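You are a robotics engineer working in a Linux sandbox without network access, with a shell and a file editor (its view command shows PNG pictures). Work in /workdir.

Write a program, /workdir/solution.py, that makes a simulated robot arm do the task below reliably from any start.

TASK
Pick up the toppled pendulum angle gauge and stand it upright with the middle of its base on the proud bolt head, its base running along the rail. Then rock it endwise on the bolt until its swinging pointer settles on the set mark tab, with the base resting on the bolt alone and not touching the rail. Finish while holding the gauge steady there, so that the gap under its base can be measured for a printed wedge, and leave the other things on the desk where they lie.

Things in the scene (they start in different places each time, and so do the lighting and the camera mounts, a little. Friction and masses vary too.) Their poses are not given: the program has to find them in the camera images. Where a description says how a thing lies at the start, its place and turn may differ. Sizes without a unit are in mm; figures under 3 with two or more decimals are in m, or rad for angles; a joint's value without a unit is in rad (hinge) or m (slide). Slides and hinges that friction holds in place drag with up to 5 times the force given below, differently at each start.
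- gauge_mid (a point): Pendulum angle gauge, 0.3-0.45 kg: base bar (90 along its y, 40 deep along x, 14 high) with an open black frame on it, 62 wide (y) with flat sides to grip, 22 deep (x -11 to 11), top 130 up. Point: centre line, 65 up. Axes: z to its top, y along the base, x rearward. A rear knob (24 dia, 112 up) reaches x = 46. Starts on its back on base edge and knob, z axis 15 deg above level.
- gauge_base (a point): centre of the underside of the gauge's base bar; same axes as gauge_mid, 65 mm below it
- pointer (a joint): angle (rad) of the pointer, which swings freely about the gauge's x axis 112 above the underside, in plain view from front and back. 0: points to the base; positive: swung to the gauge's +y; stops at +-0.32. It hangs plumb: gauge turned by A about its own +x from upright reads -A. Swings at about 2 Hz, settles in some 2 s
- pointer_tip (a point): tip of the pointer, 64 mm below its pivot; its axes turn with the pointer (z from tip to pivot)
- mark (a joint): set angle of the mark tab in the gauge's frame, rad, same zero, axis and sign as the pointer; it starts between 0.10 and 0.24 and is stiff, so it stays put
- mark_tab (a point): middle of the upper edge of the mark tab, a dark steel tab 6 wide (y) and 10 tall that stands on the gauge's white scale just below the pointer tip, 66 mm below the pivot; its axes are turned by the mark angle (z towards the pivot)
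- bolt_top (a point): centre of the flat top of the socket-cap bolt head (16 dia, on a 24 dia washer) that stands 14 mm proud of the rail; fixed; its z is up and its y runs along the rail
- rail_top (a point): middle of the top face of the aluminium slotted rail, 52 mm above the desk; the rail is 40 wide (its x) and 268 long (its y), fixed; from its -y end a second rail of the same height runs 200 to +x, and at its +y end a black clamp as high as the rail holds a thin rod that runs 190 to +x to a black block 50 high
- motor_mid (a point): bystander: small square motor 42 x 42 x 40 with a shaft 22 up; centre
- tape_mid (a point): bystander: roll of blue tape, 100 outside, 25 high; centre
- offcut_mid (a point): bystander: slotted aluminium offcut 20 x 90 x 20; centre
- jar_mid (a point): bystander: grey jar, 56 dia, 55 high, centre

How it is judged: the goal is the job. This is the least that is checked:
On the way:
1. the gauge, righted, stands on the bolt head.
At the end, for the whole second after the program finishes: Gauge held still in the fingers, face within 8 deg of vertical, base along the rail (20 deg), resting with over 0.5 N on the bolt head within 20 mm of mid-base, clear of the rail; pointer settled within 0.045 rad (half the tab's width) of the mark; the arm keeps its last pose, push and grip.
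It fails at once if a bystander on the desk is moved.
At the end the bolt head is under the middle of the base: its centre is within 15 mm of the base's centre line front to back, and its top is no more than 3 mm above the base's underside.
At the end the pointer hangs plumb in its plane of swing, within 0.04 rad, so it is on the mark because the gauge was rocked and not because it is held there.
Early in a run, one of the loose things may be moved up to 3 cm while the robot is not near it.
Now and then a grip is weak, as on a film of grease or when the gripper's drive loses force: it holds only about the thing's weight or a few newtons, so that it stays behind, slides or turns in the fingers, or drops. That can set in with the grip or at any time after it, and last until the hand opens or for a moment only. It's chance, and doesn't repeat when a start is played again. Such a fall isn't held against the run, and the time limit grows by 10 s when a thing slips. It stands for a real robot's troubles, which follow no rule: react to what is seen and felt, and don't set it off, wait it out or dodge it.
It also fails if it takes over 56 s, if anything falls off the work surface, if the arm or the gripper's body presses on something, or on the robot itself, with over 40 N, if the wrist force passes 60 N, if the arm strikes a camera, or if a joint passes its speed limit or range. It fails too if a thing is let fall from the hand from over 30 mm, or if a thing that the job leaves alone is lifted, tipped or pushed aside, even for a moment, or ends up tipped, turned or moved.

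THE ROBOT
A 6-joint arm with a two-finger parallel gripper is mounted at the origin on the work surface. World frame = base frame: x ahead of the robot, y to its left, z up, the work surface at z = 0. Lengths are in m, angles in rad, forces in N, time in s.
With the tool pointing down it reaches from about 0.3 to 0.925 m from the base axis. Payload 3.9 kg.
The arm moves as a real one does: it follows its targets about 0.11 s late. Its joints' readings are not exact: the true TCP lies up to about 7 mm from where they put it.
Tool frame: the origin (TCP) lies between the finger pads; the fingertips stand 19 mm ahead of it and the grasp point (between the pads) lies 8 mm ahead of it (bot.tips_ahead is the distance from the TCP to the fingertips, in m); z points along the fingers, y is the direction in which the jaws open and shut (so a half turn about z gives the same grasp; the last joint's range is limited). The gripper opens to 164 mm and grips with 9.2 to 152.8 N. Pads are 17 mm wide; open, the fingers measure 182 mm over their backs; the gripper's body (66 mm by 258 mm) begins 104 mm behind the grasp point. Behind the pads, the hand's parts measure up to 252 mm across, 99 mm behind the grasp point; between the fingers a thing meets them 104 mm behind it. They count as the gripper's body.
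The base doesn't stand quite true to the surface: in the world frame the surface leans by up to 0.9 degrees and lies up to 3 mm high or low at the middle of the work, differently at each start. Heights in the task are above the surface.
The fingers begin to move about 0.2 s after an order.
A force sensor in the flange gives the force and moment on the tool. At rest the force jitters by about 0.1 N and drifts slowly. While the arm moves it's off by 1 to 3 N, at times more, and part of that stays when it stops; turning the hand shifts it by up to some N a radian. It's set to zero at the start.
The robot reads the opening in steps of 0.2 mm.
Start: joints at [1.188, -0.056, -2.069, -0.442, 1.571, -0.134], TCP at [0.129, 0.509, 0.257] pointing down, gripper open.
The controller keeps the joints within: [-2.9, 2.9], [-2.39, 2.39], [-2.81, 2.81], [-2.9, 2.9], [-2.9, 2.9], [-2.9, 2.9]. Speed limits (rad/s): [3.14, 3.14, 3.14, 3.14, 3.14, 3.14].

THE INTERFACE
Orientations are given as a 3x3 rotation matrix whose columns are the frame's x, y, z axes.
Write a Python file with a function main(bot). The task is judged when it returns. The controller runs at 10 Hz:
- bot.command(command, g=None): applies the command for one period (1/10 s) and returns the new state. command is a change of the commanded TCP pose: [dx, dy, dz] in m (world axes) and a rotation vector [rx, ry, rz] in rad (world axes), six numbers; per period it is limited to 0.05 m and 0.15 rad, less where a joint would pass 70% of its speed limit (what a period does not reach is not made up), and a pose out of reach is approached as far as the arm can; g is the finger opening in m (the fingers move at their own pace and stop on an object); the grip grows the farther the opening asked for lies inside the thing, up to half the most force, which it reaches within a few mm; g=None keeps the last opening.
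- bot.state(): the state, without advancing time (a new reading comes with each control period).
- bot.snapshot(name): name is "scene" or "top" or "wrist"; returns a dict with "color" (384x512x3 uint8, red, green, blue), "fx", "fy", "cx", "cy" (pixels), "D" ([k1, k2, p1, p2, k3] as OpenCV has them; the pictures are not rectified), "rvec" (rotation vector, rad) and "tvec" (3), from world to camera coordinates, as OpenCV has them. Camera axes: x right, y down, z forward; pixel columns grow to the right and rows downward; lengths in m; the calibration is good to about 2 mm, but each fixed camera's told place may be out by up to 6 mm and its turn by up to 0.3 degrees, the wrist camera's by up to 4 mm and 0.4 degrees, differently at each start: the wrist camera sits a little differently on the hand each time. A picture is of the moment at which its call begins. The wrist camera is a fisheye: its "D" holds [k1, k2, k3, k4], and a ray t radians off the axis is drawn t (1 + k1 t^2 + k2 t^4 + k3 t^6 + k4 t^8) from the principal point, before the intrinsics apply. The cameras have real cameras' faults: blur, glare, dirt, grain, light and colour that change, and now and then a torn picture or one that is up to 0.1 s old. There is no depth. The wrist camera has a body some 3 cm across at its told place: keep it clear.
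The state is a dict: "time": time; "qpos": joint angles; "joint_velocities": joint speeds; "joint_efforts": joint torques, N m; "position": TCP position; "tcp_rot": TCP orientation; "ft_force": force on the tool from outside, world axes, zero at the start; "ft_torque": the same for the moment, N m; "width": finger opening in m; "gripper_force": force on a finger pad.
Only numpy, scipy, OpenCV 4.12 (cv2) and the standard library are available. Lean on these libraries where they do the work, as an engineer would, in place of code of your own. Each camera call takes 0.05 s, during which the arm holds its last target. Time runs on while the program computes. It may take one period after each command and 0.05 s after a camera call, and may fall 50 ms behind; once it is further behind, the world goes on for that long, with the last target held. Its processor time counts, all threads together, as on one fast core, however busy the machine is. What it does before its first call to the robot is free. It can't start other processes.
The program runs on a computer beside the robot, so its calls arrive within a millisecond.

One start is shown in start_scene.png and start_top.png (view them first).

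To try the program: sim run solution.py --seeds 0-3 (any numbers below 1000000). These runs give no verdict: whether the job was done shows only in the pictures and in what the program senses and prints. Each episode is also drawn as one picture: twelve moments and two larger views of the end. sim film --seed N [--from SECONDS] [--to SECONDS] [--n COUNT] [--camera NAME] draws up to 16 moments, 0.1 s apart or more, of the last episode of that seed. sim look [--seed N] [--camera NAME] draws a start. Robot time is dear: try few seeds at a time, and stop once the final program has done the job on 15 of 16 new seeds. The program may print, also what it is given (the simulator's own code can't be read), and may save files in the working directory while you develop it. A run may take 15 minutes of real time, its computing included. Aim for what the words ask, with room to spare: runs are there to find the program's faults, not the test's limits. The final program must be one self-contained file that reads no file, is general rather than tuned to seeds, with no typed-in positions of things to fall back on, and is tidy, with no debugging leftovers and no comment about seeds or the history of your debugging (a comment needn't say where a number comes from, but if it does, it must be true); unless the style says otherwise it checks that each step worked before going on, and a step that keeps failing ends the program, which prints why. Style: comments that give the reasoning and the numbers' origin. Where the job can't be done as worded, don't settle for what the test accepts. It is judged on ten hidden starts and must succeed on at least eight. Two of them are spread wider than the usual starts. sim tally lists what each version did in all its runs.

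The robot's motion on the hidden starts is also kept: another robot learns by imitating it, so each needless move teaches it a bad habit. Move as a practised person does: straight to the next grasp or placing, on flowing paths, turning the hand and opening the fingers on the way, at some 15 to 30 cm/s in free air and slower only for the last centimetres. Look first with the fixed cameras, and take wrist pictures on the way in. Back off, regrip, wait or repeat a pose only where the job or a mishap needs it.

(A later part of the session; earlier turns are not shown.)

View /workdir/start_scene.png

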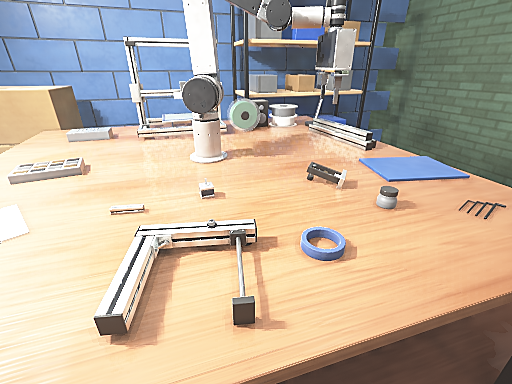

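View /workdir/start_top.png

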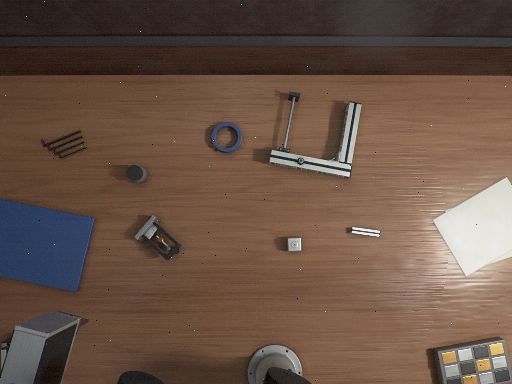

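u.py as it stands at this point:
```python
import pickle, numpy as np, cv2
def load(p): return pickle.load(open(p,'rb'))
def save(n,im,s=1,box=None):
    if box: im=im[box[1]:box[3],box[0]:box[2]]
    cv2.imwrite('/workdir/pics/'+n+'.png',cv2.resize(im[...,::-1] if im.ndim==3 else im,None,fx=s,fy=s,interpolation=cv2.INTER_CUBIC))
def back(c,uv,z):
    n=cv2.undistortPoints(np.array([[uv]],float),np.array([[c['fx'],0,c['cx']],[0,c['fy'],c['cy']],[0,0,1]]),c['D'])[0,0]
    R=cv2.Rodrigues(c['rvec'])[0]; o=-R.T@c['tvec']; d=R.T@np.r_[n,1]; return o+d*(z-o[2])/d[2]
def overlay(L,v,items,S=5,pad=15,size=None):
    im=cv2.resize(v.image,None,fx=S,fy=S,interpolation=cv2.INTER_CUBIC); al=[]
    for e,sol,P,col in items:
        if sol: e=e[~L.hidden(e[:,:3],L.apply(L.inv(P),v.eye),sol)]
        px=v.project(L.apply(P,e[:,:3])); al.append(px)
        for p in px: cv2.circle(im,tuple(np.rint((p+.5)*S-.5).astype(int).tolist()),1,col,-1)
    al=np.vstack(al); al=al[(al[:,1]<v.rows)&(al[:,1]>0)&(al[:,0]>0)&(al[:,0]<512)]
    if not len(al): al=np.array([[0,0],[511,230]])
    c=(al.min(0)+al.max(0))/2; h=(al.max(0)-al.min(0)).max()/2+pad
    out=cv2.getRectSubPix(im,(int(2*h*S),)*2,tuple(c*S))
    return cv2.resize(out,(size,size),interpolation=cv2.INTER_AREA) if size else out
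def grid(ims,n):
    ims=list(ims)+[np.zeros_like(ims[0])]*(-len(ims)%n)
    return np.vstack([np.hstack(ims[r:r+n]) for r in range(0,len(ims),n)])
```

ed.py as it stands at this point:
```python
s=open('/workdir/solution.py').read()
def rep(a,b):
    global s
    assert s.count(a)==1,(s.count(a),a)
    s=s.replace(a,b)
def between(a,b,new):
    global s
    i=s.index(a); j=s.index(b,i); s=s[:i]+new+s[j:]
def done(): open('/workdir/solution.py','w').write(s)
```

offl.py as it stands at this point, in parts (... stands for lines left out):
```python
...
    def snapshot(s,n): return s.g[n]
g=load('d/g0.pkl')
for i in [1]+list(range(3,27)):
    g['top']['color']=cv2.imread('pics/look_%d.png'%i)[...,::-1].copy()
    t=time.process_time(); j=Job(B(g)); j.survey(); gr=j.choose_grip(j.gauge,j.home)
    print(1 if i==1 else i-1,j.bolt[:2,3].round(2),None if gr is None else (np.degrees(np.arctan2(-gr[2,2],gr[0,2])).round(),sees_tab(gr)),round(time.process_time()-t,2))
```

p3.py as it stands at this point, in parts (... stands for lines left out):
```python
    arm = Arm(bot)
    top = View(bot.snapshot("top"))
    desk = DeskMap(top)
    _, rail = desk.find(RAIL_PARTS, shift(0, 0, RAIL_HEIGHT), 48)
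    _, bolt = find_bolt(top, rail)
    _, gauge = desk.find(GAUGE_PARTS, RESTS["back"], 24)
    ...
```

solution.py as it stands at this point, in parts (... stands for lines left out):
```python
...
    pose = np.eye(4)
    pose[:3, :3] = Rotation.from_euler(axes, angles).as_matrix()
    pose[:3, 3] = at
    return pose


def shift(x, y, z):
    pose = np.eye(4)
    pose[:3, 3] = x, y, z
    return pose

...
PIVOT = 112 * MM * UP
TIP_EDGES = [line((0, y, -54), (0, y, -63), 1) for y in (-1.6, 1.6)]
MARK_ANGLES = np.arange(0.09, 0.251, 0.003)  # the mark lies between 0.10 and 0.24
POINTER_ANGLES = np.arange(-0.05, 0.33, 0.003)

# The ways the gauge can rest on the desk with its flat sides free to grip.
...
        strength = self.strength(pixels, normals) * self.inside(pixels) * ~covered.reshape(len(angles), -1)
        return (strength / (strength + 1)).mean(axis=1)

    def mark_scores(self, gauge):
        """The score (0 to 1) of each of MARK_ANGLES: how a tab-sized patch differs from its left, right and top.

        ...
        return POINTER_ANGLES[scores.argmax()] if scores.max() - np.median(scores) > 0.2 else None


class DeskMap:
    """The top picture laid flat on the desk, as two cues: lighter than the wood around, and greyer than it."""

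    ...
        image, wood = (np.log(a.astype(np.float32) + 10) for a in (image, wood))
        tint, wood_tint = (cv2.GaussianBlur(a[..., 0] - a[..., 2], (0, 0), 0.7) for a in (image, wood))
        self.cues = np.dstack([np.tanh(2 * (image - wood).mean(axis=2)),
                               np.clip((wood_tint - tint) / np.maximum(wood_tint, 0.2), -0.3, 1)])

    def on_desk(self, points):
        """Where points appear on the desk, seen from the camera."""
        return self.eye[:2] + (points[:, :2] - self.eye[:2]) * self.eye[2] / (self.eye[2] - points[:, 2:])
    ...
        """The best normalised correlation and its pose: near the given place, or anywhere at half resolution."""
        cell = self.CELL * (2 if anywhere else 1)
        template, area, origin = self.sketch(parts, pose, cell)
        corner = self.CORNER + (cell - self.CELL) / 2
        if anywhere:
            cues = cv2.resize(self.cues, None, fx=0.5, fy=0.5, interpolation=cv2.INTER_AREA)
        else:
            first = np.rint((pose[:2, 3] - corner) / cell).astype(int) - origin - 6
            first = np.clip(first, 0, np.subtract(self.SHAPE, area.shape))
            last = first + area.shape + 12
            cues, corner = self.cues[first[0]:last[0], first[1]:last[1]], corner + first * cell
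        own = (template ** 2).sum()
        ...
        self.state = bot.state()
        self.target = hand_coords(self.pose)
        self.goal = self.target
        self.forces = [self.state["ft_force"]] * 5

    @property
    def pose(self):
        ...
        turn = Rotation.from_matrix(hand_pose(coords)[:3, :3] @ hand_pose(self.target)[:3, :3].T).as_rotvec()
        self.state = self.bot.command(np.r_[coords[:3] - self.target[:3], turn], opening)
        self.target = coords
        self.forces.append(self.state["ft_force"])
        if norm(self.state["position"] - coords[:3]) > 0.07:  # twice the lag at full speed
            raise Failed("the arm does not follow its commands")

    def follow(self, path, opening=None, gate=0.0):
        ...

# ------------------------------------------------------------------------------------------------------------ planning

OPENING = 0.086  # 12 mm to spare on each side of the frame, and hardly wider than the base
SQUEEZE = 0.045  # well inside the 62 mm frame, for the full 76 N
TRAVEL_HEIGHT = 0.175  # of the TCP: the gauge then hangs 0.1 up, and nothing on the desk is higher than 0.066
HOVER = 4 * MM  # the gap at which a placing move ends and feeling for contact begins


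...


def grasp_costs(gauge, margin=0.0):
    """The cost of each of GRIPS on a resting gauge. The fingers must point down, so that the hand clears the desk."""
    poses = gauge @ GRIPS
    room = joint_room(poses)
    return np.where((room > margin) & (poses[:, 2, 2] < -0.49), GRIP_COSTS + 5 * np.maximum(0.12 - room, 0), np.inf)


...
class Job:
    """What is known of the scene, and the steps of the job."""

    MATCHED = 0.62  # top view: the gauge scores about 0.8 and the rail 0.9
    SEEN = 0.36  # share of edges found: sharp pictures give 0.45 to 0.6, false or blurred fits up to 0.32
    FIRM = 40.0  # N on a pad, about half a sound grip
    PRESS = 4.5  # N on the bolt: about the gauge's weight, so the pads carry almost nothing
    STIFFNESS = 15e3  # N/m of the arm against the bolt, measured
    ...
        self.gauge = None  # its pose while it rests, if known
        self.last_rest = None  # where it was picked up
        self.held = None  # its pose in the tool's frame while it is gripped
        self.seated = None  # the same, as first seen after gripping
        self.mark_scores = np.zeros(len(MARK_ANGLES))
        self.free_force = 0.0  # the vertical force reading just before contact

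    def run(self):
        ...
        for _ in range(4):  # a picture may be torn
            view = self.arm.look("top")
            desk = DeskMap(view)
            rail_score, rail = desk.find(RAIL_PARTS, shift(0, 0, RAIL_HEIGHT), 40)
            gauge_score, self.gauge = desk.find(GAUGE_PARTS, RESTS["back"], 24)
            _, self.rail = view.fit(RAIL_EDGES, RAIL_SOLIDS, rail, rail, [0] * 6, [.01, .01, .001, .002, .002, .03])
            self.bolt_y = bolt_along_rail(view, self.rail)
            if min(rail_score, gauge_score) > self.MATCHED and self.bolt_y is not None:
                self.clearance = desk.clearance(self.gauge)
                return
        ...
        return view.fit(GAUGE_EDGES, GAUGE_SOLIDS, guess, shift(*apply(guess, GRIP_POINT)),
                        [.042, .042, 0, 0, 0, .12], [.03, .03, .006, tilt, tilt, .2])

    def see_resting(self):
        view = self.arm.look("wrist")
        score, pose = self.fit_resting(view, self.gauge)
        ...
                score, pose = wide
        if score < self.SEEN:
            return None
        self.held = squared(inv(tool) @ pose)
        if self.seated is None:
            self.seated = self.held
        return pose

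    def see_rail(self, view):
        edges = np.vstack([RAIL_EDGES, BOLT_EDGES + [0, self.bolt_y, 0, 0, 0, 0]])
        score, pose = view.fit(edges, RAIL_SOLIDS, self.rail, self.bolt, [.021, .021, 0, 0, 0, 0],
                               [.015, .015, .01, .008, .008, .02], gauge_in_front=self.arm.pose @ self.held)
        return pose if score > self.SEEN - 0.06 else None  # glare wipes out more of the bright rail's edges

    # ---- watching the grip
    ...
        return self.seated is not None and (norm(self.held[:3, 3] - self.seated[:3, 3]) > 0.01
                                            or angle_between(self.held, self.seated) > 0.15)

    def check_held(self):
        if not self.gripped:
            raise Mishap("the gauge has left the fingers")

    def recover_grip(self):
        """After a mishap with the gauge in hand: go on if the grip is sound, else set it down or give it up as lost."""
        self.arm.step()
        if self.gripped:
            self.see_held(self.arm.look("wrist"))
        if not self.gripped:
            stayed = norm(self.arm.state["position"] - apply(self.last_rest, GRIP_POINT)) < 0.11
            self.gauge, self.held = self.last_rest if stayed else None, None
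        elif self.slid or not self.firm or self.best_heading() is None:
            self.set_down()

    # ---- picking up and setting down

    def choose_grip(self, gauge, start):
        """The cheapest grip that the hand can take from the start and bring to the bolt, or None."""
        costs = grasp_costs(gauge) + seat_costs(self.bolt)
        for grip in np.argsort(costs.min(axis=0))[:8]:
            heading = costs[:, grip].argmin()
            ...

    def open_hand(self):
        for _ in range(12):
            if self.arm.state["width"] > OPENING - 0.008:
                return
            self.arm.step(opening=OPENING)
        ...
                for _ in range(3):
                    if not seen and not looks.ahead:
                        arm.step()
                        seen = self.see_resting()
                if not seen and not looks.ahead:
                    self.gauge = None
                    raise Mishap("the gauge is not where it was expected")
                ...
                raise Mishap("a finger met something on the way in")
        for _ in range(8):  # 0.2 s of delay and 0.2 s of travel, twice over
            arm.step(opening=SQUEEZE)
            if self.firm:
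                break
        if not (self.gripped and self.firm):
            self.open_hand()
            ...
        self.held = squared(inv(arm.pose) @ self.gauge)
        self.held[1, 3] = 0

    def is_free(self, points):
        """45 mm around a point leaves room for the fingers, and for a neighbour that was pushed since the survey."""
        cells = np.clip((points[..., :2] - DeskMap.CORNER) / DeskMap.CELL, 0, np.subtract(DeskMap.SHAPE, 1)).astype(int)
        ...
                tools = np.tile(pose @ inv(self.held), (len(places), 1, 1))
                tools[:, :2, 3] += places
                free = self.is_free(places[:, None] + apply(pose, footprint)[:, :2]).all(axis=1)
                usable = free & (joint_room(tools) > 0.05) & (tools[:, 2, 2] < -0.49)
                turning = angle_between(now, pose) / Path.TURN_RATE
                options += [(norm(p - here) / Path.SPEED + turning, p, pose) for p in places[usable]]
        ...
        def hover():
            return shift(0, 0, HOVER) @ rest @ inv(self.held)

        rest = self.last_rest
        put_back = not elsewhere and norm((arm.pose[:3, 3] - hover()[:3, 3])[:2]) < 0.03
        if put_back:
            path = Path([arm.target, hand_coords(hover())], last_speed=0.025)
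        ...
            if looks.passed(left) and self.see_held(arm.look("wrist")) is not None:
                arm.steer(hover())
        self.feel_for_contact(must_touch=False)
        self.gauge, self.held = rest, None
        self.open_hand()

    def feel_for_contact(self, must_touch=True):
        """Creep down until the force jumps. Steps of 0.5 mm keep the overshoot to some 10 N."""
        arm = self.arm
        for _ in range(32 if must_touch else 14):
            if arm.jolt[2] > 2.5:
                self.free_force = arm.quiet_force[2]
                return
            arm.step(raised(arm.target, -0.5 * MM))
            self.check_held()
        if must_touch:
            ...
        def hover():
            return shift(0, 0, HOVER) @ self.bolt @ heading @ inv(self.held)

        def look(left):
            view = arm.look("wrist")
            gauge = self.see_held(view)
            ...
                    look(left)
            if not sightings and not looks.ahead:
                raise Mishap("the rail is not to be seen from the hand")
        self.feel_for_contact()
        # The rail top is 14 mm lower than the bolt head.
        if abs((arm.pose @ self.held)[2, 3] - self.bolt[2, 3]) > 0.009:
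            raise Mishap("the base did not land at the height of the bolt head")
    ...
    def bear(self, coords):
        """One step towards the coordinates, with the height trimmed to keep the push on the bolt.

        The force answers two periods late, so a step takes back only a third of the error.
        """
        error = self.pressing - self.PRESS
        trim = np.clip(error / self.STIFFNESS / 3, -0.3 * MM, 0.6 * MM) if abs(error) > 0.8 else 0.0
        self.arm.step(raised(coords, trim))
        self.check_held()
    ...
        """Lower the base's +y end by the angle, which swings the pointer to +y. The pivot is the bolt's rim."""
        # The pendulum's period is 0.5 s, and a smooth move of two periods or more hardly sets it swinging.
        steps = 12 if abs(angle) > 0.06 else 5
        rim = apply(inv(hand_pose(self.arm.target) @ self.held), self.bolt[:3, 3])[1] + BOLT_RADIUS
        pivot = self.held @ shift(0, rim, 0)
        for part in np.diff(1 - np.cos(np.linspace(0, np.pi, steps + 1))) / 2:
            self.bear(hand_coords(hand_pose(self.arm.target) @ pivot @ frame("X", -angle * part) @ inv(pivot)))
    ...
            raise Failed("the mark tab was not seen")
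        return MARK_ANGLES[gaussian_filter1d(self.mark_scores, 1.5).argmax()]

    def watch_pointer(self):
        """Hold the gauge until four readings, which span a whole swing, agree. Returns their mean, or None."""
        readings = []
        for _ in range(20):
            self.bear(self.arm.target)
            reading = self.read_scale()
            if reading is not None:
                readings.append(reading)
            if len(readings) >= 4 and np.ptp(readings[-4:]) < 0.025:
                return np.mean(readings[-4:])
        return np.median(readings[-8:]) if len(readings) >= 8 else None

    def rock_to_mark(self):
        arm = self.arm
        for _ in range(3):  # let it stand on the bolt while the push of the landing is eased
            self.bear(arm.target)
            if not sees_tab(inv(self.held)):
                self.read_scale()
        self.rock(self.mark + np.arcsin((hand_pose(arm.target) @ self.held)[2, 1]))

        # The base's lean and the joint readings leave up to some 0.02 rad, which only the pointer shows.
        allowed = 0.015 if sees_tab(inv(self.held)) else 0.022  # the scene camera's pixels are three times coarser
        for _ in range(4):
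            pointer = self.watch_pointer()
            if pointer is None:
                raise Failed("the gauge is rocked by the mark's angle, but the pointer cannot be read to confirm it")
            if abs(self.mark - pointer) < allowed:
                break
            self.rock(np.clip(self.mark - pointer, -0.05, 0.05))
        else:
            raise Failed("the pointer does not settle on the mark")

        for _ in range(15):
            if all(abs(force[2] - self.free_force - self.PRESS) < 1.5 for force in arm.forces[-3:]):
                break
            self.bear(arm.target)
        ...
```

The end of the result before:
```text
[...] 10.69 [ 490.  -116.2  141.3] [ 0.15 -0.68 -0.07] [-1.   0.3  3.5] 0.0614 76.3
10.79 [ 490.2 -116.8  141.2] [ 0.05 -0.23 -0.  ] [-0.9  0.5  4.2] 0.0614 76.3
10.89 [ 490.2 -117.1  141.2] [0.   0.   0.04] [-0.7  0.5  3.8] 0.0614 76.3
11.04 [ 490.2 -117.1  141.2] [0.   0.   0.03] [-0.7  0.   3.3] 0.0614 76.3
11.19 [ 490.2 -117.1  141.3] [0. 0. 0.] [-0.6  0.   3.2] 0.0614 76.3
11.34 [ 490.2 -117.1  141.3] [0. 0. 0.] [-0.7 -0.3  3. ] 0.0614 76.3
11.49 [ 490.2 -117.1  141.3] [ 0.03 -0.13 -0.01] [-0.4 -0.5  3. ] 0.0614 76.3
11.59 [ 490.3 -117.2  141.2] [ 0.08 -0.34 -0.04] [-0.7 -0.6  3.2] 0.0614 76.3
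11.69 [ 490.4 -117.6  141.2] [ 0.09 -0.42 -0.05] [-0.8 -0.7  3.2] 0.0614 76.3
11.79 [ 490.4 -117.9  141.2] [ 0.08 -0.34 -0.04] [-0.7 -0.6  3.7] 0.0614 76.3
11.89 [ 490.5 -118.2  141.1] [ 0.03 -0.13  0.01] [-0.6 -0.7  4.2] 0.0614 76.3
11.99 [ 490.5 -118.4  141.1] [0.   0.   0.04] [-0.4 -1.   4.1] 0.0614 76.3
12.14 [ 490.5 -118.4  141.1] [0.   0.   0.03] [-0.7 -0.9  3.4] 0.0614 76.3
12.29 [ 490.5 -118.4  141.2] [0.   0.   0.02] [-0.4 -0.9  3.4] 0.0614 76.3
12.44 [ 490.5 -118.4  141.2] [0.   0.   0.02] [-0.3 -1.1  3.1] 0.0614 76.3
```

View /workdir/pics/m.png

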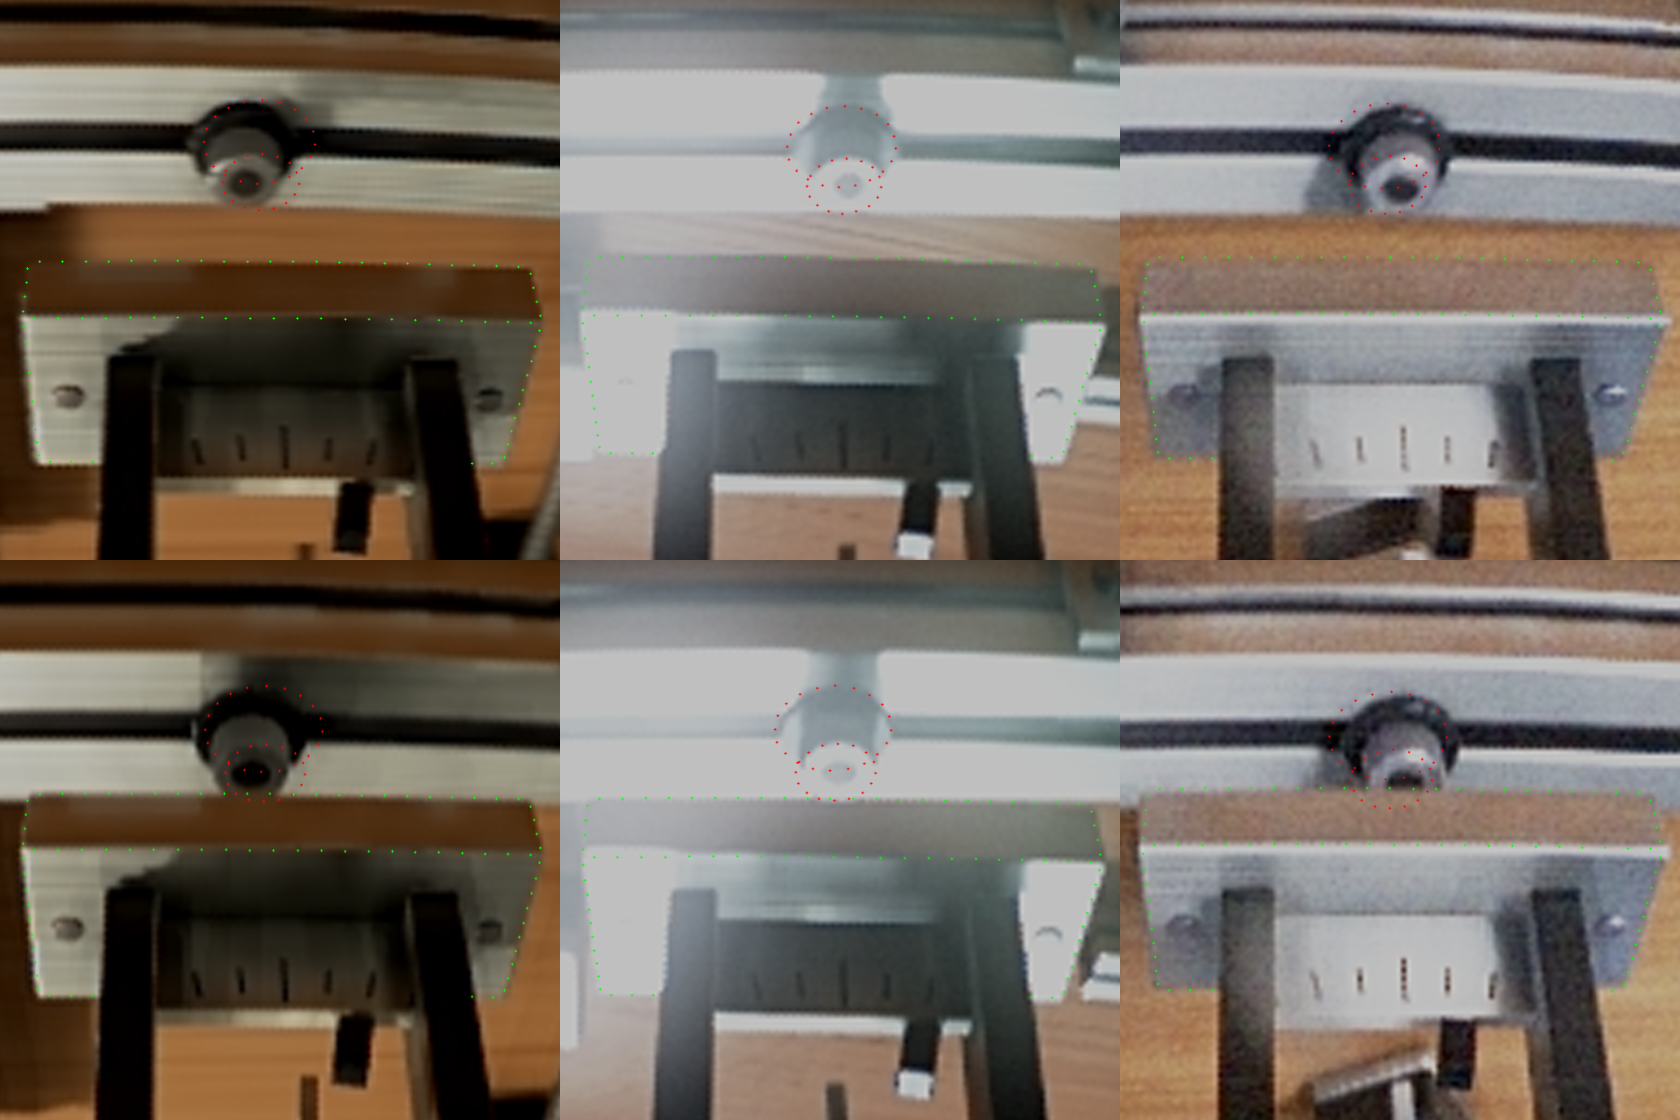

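```bash
cd /workdir; for i in $(seq 100 135); do sim look --seed $i --camera top | sed "s/.*: //" | xargs -I{} mv {} d/top$i.png; done; cat > t8.py <<'E'
from solution import *; from u import *; import glob
class B:
    def __init__(s,g): s.g=g
    def state(s): return s.g['state']
    def snapshot(s,n): return s.g[n]
g=load('d/g0.pkl'); R=[]
for name,f in [(i-1,'pics/look_%d.png'%i) for i in range(3,27)]+[(i,'d/top%d.png'%i) for i in range(100,136)]:
    g['top']['color']=cv2.imread(f)[...,::-1].copy(); j=Job(B(g)); j.survey(); G=j.gauge
    def cl(p):
        c=((apply(G,np.array(p)*MM)[:,:2]-DeskMap.CORNER)/DeskMap.CELL).round().astype(int); return j.clearance[c[:,0],c[:,1]].min()*1e3
    gr=j.choose_grip(G,j.home); v=View(g['top']); d=DeskMap(v)
    R.append((cl([(0,s*52,z) for s in (-1,1) for z in (62,75,90)]),cl([(0,s*45,7) for s in (-1,1)]),name,g['top']['color'],v.project(apply(G,GRIP_POINT)[None])[0],None if gr is None else (np.degrees(np.arctan2(-gr[2,2],gr[0,2])).round(),bool(sees_tab(gr))),d.find(GAUGE_PARTS,RESTS['back'],24)[0]))
R.sort(key=lambda r:r[0]); print([(r[2],round(float(r[0])),round(float(r[1]))) for r in R[:12]],min(r[6] for r in R))
print([(r[2],r[5]) for r in R if r[5] is None or not r[5][1] or r[5][0]>55])
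save('m',grid([cv2.resize(cv2.getRectSubPix(r[3],(90,90),tuple(r[4])),None,fx=4,fy=4,interpolation=2) for r in R[:8]],4))
for r in range(2,10):
    D=load('d/r%d.pkl'%r); n=[n for n in D['notes'] if n[0]=='gauge' and n[4]>6 and D['shots'][n[3]][0]=='wrist'][0]; s=D['shots'][n[3]][2]
    print(r,(s['tcp_rot'].T@(apply(n[2],GRIP_POINT)-s['position'])*1e3).round(1))
E
python3 t8.py
```

View /workdir/pics/m.png

```text
Traceback (most recent call last):
  File "/workdir/t8.py", line 8, in <module>
    g['top']['color']=cv2.imread(f)[...,::-1].copy(); j=Job(B(g)); j.survey(); G=j.gauge
                                                                   ~~~~~~~~^^
  File "/workdir/solution.py", line 713, in survey
    raise Failed("the top camera does not show rail, bolt and gauge")
solution.Failed: the top camera does not show rail, bolt and gauge
```

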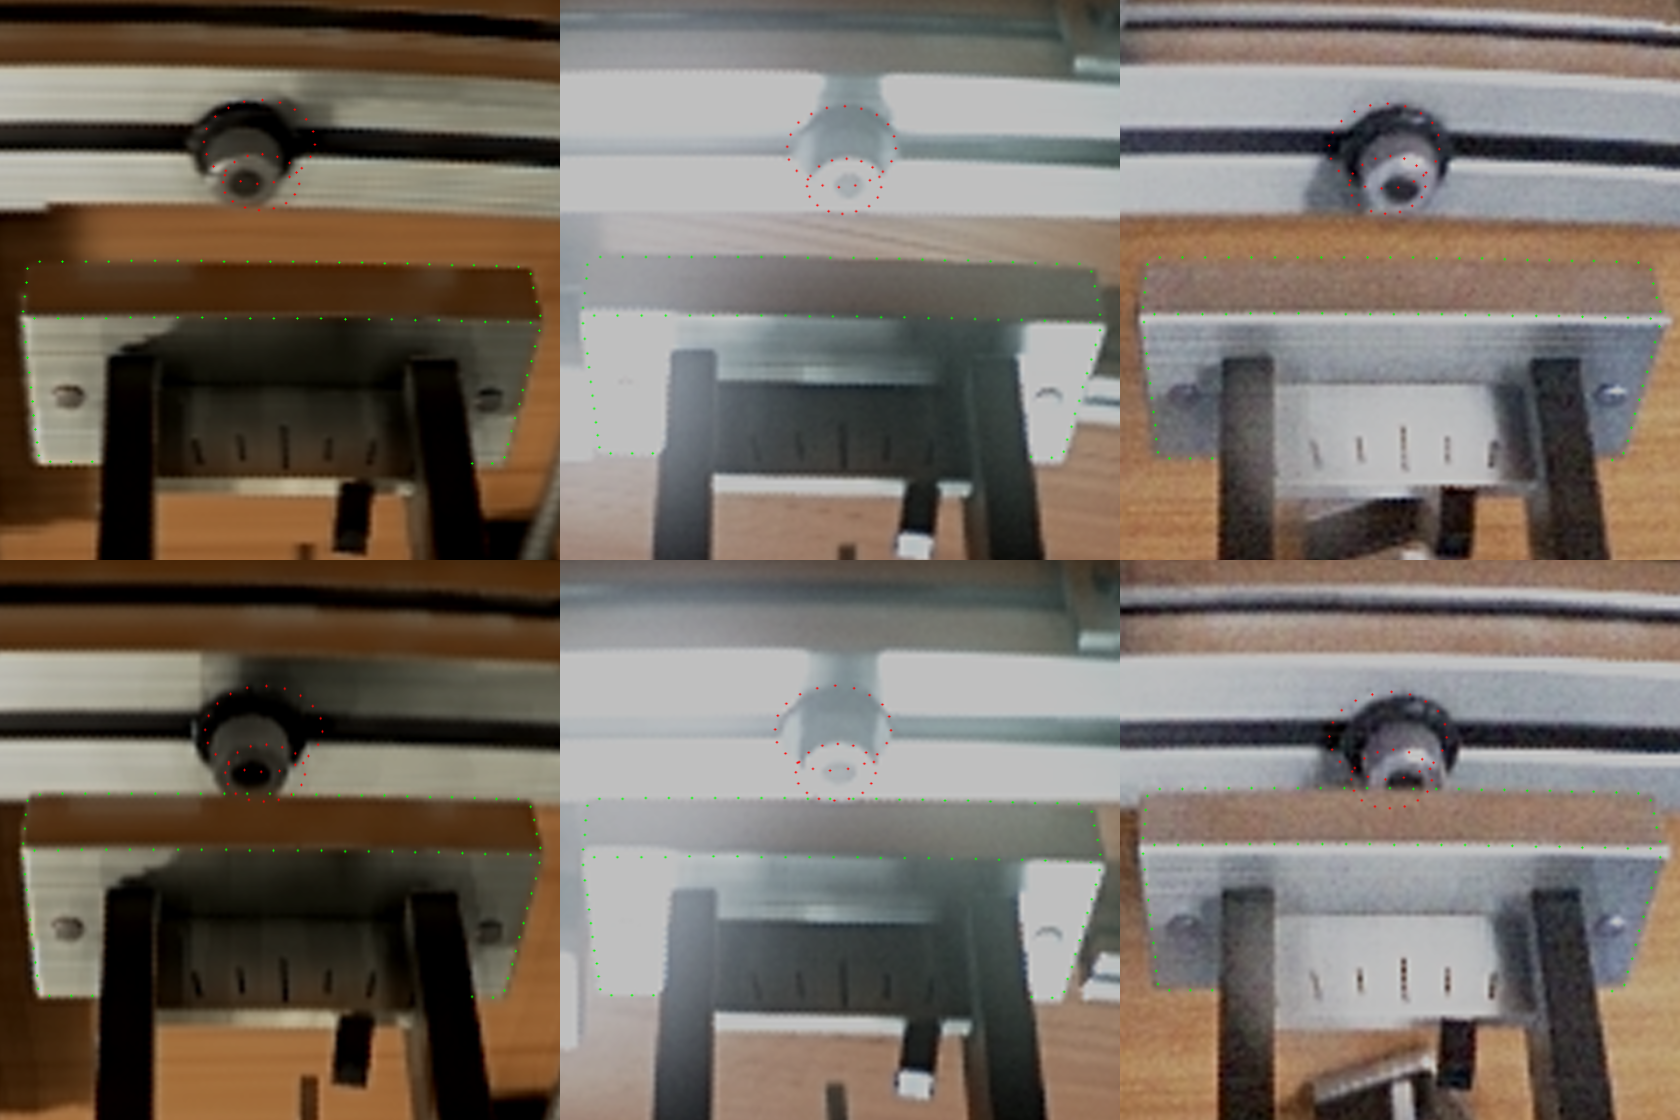

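```bash
cd /workdir; cat > t9.py <<'E'
from solution import *; from u import *; import glob
c=load('d/g0.pkl')['top']; R=[]
for name,f in [(i-1,'pics/look_%d.png'%i) for i in range(3,27)]+[(int(f[5:-4]),f) for f in sorted(glob.glob('d/top*.png'))]:
    c['color']=cv2.imread(f)[...,::-1].copy(); v=View(c); d=DeskMap(v)
    rs,r=d.find(RAIL_PARTS,shift(0,0,RAIL_HEIGHT),40); gs,G=d.find(GAUGE_PARTS,RESTS['back'],24); q,r=v.fit(RAIL_EDGES,RAIL_SOLIDS,r,r,[0]*6,[.01,.01,.001,.002,.002,.03]); by=bolt_along_rail(v,r)
    im=c['color'].copy()
    for P,ps in ((G,[BASE]+POSTS),(r,[RAIL_PARTS[1][0]])):
        for p in ps: cv2.polylines(im,[cv2.convexHull(v.project(apply(P,p)).round().astype(np.int32))],True,(0,255,0))
    R.append((min(rs-.1,gs,0 if by is None else 1),name,round(float(rs),2),round(float(gs),2),round(q,2),by,im,c['color']))
R.sort(key=lambda r:r[0])
for r in R[:6]: print(r[1:6])
print(sorted(round(float(r[5]),3) for r in R if r[5] is not None)[::6],min(r[4] for r in R))
save('m',grid([r[7] for r in R[:3]]+[r[6] for r in R[:3]],3))
E
python3 t9.py
```

View /workdir/pics/m.png

```text
(113, 0.71, 0.82, np.float64(0.34), None)
(116, 0.72, 0.84, np.float64(0.32), None)
(125, 0.69, 0.81, np.float64(0.34), None)
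(132, 0.7, 0.8, np.float64(0.32), None)
(117, 0.64, 0.81, np.float64(0.27), np.float64(0.015))
(129, 0.65, 0.81, np.float64(0.3), np.float64(-0.032))
[-0.045, -0.039, -0.033, -0.026, -0.009, 0.004, 0.013, 0.029, 0.044, 0.05] 0.27
```

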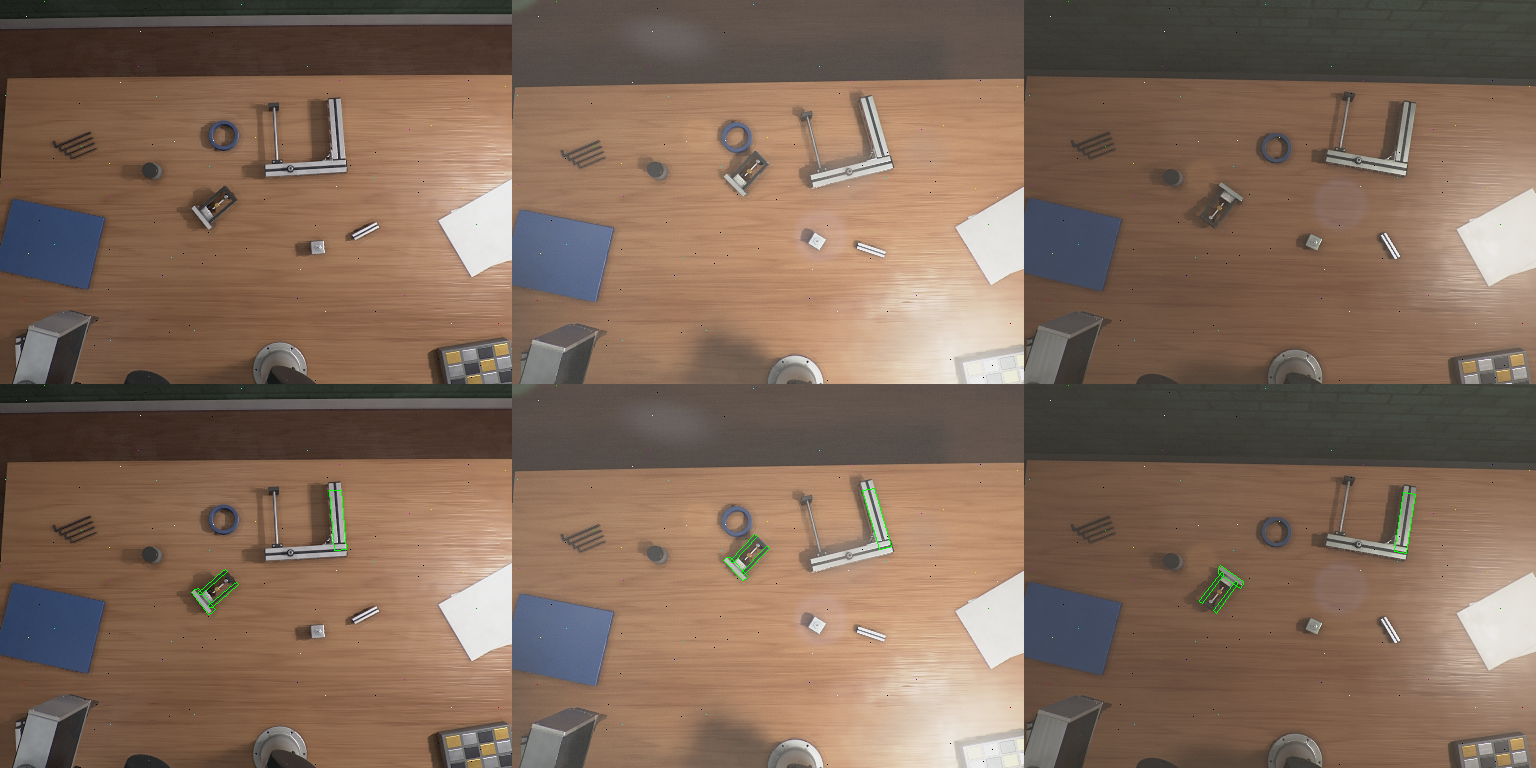

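```bash
cd /workdir; python3 - <<'E'
from ed import *
rep('''        if anywhere:
            cues = cv2.resize(self.cues, None, fx=0.5, fy=0.5, interpolation=cv2.INTER_AREA)
''','''        if anywhere:  # blurred, or the rail's stripes would line up one stripe off when the heading is not exact
            cues, template = self.blurred, cv2.GaussianBlur(template, (0, 0), 1)
''')
rep("- origin - 6\n","- origin - 12\n"); rep("area.shape + 12","area.shape + 24")
rep("wood_tint, 0.2), -0.3, 1)])\n","wood_tint, 0.2), -0.3, 1)])\n        self.blurred = cv2.pyrDown(cv2.GaussianBlur(self.cues, (0, 0), 1.7))\n")
rep("        corner = self.CORNER + (cell - self.CELL) / 2\n","        corner = self.CORNER\n")

# shared patch sampling, pointer from edges and patches
between("    def mark_scores(self","class DeskMap",'''    def patch(self, gauge, angles, across, down):
        """Lightness and tint of a patch (mm from the pivot) that turns with the angles.

        They are logarithms, since the parts often lie in deep shadow. There, only the tint tells steel from wood, so
        it counts double.
        """
        y, r = (MM * a.ravel() for a in np.meshgrid(np.linspace(*across, 4), np.linspace(*down, 6)))
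        c, s = np.cos(angles)[:, None], np.sin(angles)[:, None]
        points = PIVOT + np.stack(np.broadcast_arrays(0, c * y + s * r, s * y - c * r), axis=-1)
        pixels = self.project(apply(gauge, points)).astype(np.float32)
        logs = np.log(cv2.remap(self.image, pixels, None, cv2.INTER_LINEAR).mean(axis=1) + 15)
        return np.column_stack([logs.mean(axis=1), 2 * (logs[:, 0] - logs[:, 2])])

    def mark_scores(self, gauge):
        """The score (0 to 1) of each of MARK_ANGLES: how a tab-sized patch differs from its left, right and top.

        All three must differ in the same way: a shadow's edge does not, nor does the gap between tab and post.
        """
        eye = apply(inv(gauge), self.eye) - PIVOT + 70 * MM * UP
        slope = abs(eye[2] / eye[0])
        top = 64 - 2.5 * slope  # seen from above, the tab's thickness adds to its height
        if slope > 1.25 or not self.inside(self.project(apply(gauge, PIVOT - MM * np.outer((top - 4, 76), UP)))).all():
            return np.zeros(len(MARK_ANGLES))  # out of view, or so steep a view that the bob crowds it
        around = [((-5.4, -3.4), (67, 73)), ((3.4, 5.4), (67, 73)), ((-2, 2), (top - 4, top))]
        changes = np.array([self.patch(gauge, MARK_ANGLES, *place) for place in around])
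        changes -= self.patch(gauge, MARK_ANGLES, (-2.6, 2.6), (67, 73))
        way = (changes / (norm(changes, axis=2, keepdims=True) + 1e-6)).mean(axis=0)
        contrast = np.prod(np.maximum((changes * way).sum(axis=2), 0), axis=0) ** (1 / 3)
        return contrast / (contrast + 1)

    def pointer(self, gauge):
        """The pointer's angle, or None if it does not stand out.

        Tip and bob are each scored by their edges and by their colour, and on both flanks, so that things seen behind
        the open frame do not pass for them.
        """
        bob = ring((4 * np.sign(apply(inv(gauge), self.eye)[0]), 0, -42), 8, 0, 32)  # its near face
        scores = 0
        for flanks, half, down in ((TIP_EDGES, 1.6, (56, 63)), ([bob[:7], bob[10:23]], 8, (40, 47))):
            scores += np.sqrt(np.prod([self.sweep(flank, gauge, POINTER_ANGLES) for flank in flanks], axis=0))
            left, middle, right = (self.patch(gauge, POINTER_ANGLES, across, down) for across in
                                   ((-half - 2.5, -half - 0.7), (-0.7 * half, 0.7 * half), (half + 0.7, half + 2.5)))
            contrast = np.sqrt(np.maximum(((left - middle) * (right - middle)).sum(axis=1), 0))
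            scores += contrast / (contrast + 0.5)
        scores = gaussian_filter1d(scores, 2)
        return POINTER_ANGLES[scores.argmax()] if scores.max() - np.median(scores) > 0.5 else None


''')
rep("((TIP_EDGES, 1.6, (56, 63)), ([bob[:7], bob[10:23]], 8, (40, 47))):","((TIP_EDGES, 1.6, (56, 63)), (bob_flanks, 8, (40, 47))):")
rep("        scores = 0\n","        bob_flanks, scores = [bob[side * bob[:, 1] > 3 * MM] for side in (-1, 1)], 0\n")
rep("np.arange(-0.05, 0.33, 0.003)","np.arange(-0.1, 0.33, 0.003)")

rep("OPENING = 0.086  # 12 mm to spare on each side of the frame, and hardly wider than the base","OPENING = 0.082  # 10 mm to spare on each side of the frame, yet hardly wider than the base over the fingers' backs")
rep("HOVER = 4 * MM  # the gap at which a placing move ends and feeling for contact begins","HOVER = 3 * MM  # the gap at which a placing move ends and feeling for contact begins\nSTEEP = -0.55  # fingers pointing at least this far down keep the hand's body above the things on the desk")
rep("(poses[:, 2, 2] < -0.49)","(poses[:, 2, 2] < STEEP)"); rep("(tools[:, 2, 2] < -0.49)","(tools[:, 2, 2] < STEEP)")
rep(''' The fingers must point down, so that the hand clears the desk."""''','"""')
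rep("OPENING - 0.008","OPENING - 0.004")

rep("    MATCHED = 0.62  # top view: the gauge scores about 0.8 and the rail 0.9\n","    MATCHED = 0.62  # top view: the gauge scores about 0.8\n")
rep('''            rail_score, rail = desk.find''','''            _, rail = desk.find''')
rep('''            _, self.rail = view.fit(RAIL_EDGES, RAIL_SOLIDS, rail, rail, [0] * 6, [.01, .01, .001, .002, .002, .03])''',
'''            rail_score, self.rail = view.fit(RAIL_EDGES, RAIL_SOLIDS, rail, rail, [.03, .03, 0, 0, 0, 0],
                                             [.02, .02, .001, .002, .002, .03])''')
rep("if min(rail_score, gauge_score) > self.MATCHED and","if rail_score > self.SEEN and gauge_score > self.MATCHED and")
rep("        self.mark_scores = np.zeros(len(MARK_ANGLES))\n        self.free","        self.best_score = 0.0  # of the wrist camera's fits, which tells how sharp its pictures are\n        self.mark_scores = np.zeros(len(MARK_ANGLES))\n        self.free")
between("    def see_resting","        self.held = squared(inv(tool) @ pose)",'''    def see_resting(self, enough=SEEN):
        """Update the resting gauge's pose. Returns whether the picture showed it."""
        view = self.arm.look("wrist")
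        score, pose = self.fit_resting(view, self.gauge)
        if score > enough:
            self.gauge, self.best_score = pose, max(self.best_score, score)
            self.mark_scores += 0.5 * view.mark_scores(pose)  # farther off, and in its own shadow
        return score > enough

    def see_held(self, view, pivot=0.42):
        """Update the gauge's seat in the hand. Returns its pose as this picture has it, or None if it is unclear."""
        tool = self.arm.pose
        model = GAUGE_EDGES, GAUGE_SOLIDS, tool @ self.held, tool @ shift(0, 0, 8 * MM)
        # Sideways only the camera's mounting error counts; between the pads the gauge can slide and pivot.
        score, pose = view.fit(*model, [.007, .005, .007, 0, .06, 0], [.005, .004, .005, .006, .03, .006])
        if score < 0.8 * self.best_score:
            wide = view.fit(*model, [.036, 0, .036, 0, pivot, 0], [.03, .004, .03, .006, .4, .006])
            if wide[0] > score + 0.05:
                score, pose = wide
        if score < min(self.SEEN, 0.75 * self.best_score):
            return None
        self.best_score = max(self.best_score, score)
''')
rep("        if self.seated is None:\n            self.seated = self.held\n        return pose","        return pose")
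rep("        self.seated = None  # the same, as first seen after gripping","        self.taken = None  # the same, at the moment of gripping")
rep("    def see_rail(self, view):","    def see_rail(self, view, enough):")
rep("return pose if score > self.SEEN - 0.06 else None  # glare wipes out more of the bright rail's edges","return pose if score > enough else None")
between("    @property\n    def firm","    def check_held",'''    @property
    def weak(self):
        """One low reading may be only a jerk of the arm; two in a row, or a collapse, are not."""
        last, before = self.arm.pad_forces[-1], self.arm.pad_forces[-2]
        return max(last, before) < self.FIRM or last < self.FIRM / 2

    @property
    def slid(self):
        """Beyond what closing the fingers and the camera's mounting error account for."""
        creep = apply(self.held, GRIP_POINT) - apply(self.taken, GRIP_POINT)
        return norm(creep[[0, 2]]) > 0.012 or angle_between(self.held, self.taken) > 0.15

''')
rep('''        self.forces = [self.state["ft_force"]] * 5\n''','''        self.forces, self.pad_forces = [self.state["ft_force"]] * 5, [0.0, 0.0]\n''')
rep('''        self.forces.append(self.state["ft_force"])\n''','''        self.forces.append(self.state["ft_force"])\n        self.pad_forces.append(self.state["gripper_force"])\n''')
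between("        self.arm.step()\n        if self.gripped:","    # ---- picking",'''        self.arm.step()
        seen = self.gripped and self.see_held(self.arm.look("wrist"), pivot=1.2) is not None
        if not self.gripped:
            stayed = norm(self.arm.state["position"] - apply(self.last_rest, GRIP_POINT)) < 0.11
            self.gauge, self.held = self.last_rest if stayed else None, None
        elif not seen:  # it has swung out of view, so it hangs plumb from the pads
            now = self.arm.pose @ self.held
            hanging = frame("Z", np.arctan2(-now[0, 1], now[1, 1]), apply(now, GRIP_POINT) - GRIP_POINT)
            self.held = squared(inv(self.arm.pose) @ hanging)
            self.set_down()
        elif self.slid or self.weak or self.best_heading() is None:
            self.set_down()

''')
rep("seen = self.see_resting()\n","seen = self.see_resting(self.SEEN_AT_REST)\n")
rep("    FIRM = 40.0","    SEEN_AT_REST = 0.24  # with the hand held still, a low share means a dull picture rather than a false fit\n    FIRM = 40.0")
between("            if self.firm:\n","    def is_free",'''            if arm.pad_forces[-1] > self.FIRM:
                break
        if self.weak or not self.gripped:
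            self.open_hand()
            raise Mishap("the fingers did not get a firm grip")
        self.last_rest = self.gauge
        self.taken = self.held = squared(inv(arm.pose) @ self.gauge)

''')
between("        rest = self.last_rest\n        put_back","        self.gauge, self.held = rest, None",'''        rest, now = self.last_rest, arm.pose @ self.held
        moved = apply(now, GRIP_POINT) - apply(rest, GRIP_POINT)
        put_back = not elsewhere and norm(moved[:2]) < 0.03 and angle_between(now, rest) < 0.6
        if put_back and norm(moved) < 2 * HOVER and angle_between(now, rest) < 0.1:
            self.gauge, self.held = rest, None  # it has hardly left the desk
            return self.open_hand()
        if put_back:
            path = Path([arm.target, hand_coords(hover())], last_speed=0.025)
        else:
            rest, path = self.choose_rest()
        looks = Milestones(0.1, 0.06, 0.035, 0.015)
        for left in arm.follow(path, gate=0.035):
            if left < 0.04 and arm.jolt[2] > 6:
                break
            self.check_held()
            if elsewhere and self.weak and left > 0.04:
                raise Mishap("the grip has gone weak")
            if looks.passed(left) and self.see_held(arm.look("wrist")) is not None:
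                arm.steer(hover())
        self.feel_for_contact(must_touch=False)
''')
rep("Steps of 0.5 mm keep the overshoot to some 10 N","Steps of 0.6 mm keep the overshoot to some 15 N")
rep("range(32 if must_touch else 14)","range(26 if must_touch else 12)"); rep("-0.5 * MM))","-0.6 * MM))")
between("        def look(left):","        self.feel_for_contact()\n",'''        def look(left, enough=0.3):  # less than SEEN, as glare wipes out more of the bright rail's edges
            view = arm.look("wrist")
            gauge = self.see_held(view)
            if gauge is not None:
                self.mark_scores += view.mark_scores(gauge)
            rail = self.see_rail(view, enough) if left < 0.12 else None
            if rail is not None:  # the median of the latest three outvotes a picture that was stale
                sightings.append(apply(rail, (0, self.bolt_y, BOLT_HEIGHT)))
                self.rail = shift(*(np.median(sightings[-3:], axis=0) - sightings[-1])) @ rail
            arm.steer(hover())
            return gauge is not None

        path = carry_path(arm.target, hand_coords(hover()))
        length = path.left[0]
        looks, sightings, unseen = Milestones(length - 0.015, 0.6 * length, 0.11, 0.07, 0.04, 0.018), [], 0
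        for left in arm.follow(path, gate=0.02):
            self.check_held()
            if left < 0.04 and arm.jolt[2] > 6:
                break
            near = left < 0.1  # from here on, the bolt itself is the nearest support for a gauge that slips
            if self.weak and not near:
                raise Mishap("the grip has gone weak")
            if looks.passed(left) or unseen or arm.pad_forces[-1] < 1.6 * self.FIRM:  # a dip often goes with a slip
                unseen = 0 if look(left) else unseen + 1
            if unseen > 2 or (self.slid and not near):
                raise Mishap("the gauge has slipped in the fingers")
            for _ in range(3):
                if not sightings and not looks.ahead:
                    arm.step()
                    look(left, self.SEEN_AT_REST)
            if not sightings and not looks.ahead:
                raise Mishap("the rail is not to be seen from the hand")
''')
rep("so a step takes back only a third of the error","so a step takes back only 0.4 of the error")
rep("np.clip(error / self.STIFFNESS / 3,","np.clip(0.4 * error / self.STIFFNESS,")
rep('''        rim = apply(inv(hand_pose(self.arm.target) @ self.held), self.bolt[:3, 3])[1] + BOLT_RADIUS
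''','''        # A pivot 3 mm short of the rim errs towards pressing, which the force reading shows; a gap it would not.
        rim = apply(inv(hand_pose(self.arm.target) @ self.held), self.bolt[:3, 3])[1] + BOLT_RADIUS - 3 * MM
''')
between("    def watch_pointer","        for _ in range(15):",'''    def watch_pointer(self):
        """Hold the gauge until four readings, which span a whole swing, agree. Returns their mean, or None."""
        readings = []
        for count in range(20):
            self.bear(self.arm.target)
            reading = self.read_scale()
            if reading is not None:
                readings.append(reading)
            if len(readings) >= 4 and np.ptp(readings[-4:]) < 0.025:
                return np.mean(readings[-4:])
            if count - len(readings) > 6:
                break
        return np.median(readings[-8:]) if len(readings) >= 8 else None

    def rock_to_mark(self):
        arm = self.arm
        # The base's lean and the joint readings put plumb up to some 0.025 rad from where the arm has it. The pointer
        # shows that; but the scene camera's pixels are three times coarser than the wrist's, so it gets half the say.
        trust, allowed = (1.0, 0.015) if sees_tab(inv(self.held)) else (0.5, 0.022)
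        pointer = self.watch_pointer()
        expected = -np.arcsin((hand_pose(arm.target) @ self.held)[2, 1])
        surprise = 0 if pointer is None else np.clip(pointer - expected, -0.04, 0.04)
        self.rock(self.mark - expected - trust * surprise)
        for _ in range(4):
            pointer = self.watch_pointer()
            if pointer is None:
                raise Failed("the gauge is rocked by the mark's angle, but the pointer cannot be read to confirm it")
            if abs(self.mark - pointer) < allowed:
                break
            self.rock(trust * np.clip(self.mark - pointer, -0.04, 0.04))
        else:
            raise Failed("the pointer does not settle on the mark")

''')
done()
E
python3 t9.py;  python3 t8.py; python3 - <<'E'
from solution import *; from u import *
for r in (7,5,9,2,6,3,8):
    print(r,[ (lambda a:a and round(float(a),3))(View(load('d/r%d.pkl'%r)['shots'][i][1]).pointer(P)) for t,a,i,P in load('d/r%d.pkl'%r)['ptr']])
E
```

View /workdir/pics/m.png

```text
(113, 0.71, 0.82, np.float64(0.34), None)
(116, 0.72, 0.84, np.float64(0.32), None)
(125, 0.69, 0.81, np.float64(0.34), None)
(132, 0.7, 0.8, np.float64(0.32), None)
(117, 0.64, 0.81, np.float64(0.27), np.float64(0.015))
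(129, 0.65, 0.81, np.float64(0.3), np.float64(-0.032))
[-0.045, -0.039, -0.033, -0.026, -0.009, 0.004, 0.013, 0.029, 0.044, 0.05] 0.27
7 [0.011, 0.011, 0.008, 0.236, 0.239, 0.239, 0.239, 0.239, 0.239, 0.236, 0.239, 0.236, 0.239]
5 [0.008, 0.008, 0.008, 0.197, 0.197, 0.197, 0.197]
9 [-0.019, -0.019, -0.019, 0.179, 0.182, 0.182, 0.179]
2 [0.245, 0.242, 0.245, 0.245]
6 [0.164, 0.164, 0.164, 0.164, 0.182, 0.182, 0.182, 0.182]
3 [0.14, 0.14, 0.14, 0.14, 0.116, 0.116, 0.116, 0.116]
8 [0.185, 0.185, 0.185, 0.185, 0.155, 0.155, 0.155, 0.158]
Traceback (most recent call last):
  File "/workdir/t8.py", line 8, in <module>
    g['top']['color']=cv2.imread(f)[...,::-1].copy(); j=Job(B(g)); j.survey(); G=j.gauge
                                                                   ~~~~~~~~^^
  File "/workdir/solution.py", line 732, in survey
    raise Failed("the top camera does not show rail, bolt and gauge")
solution.Failed: the top camera does not show rail, bolt and gauge
```

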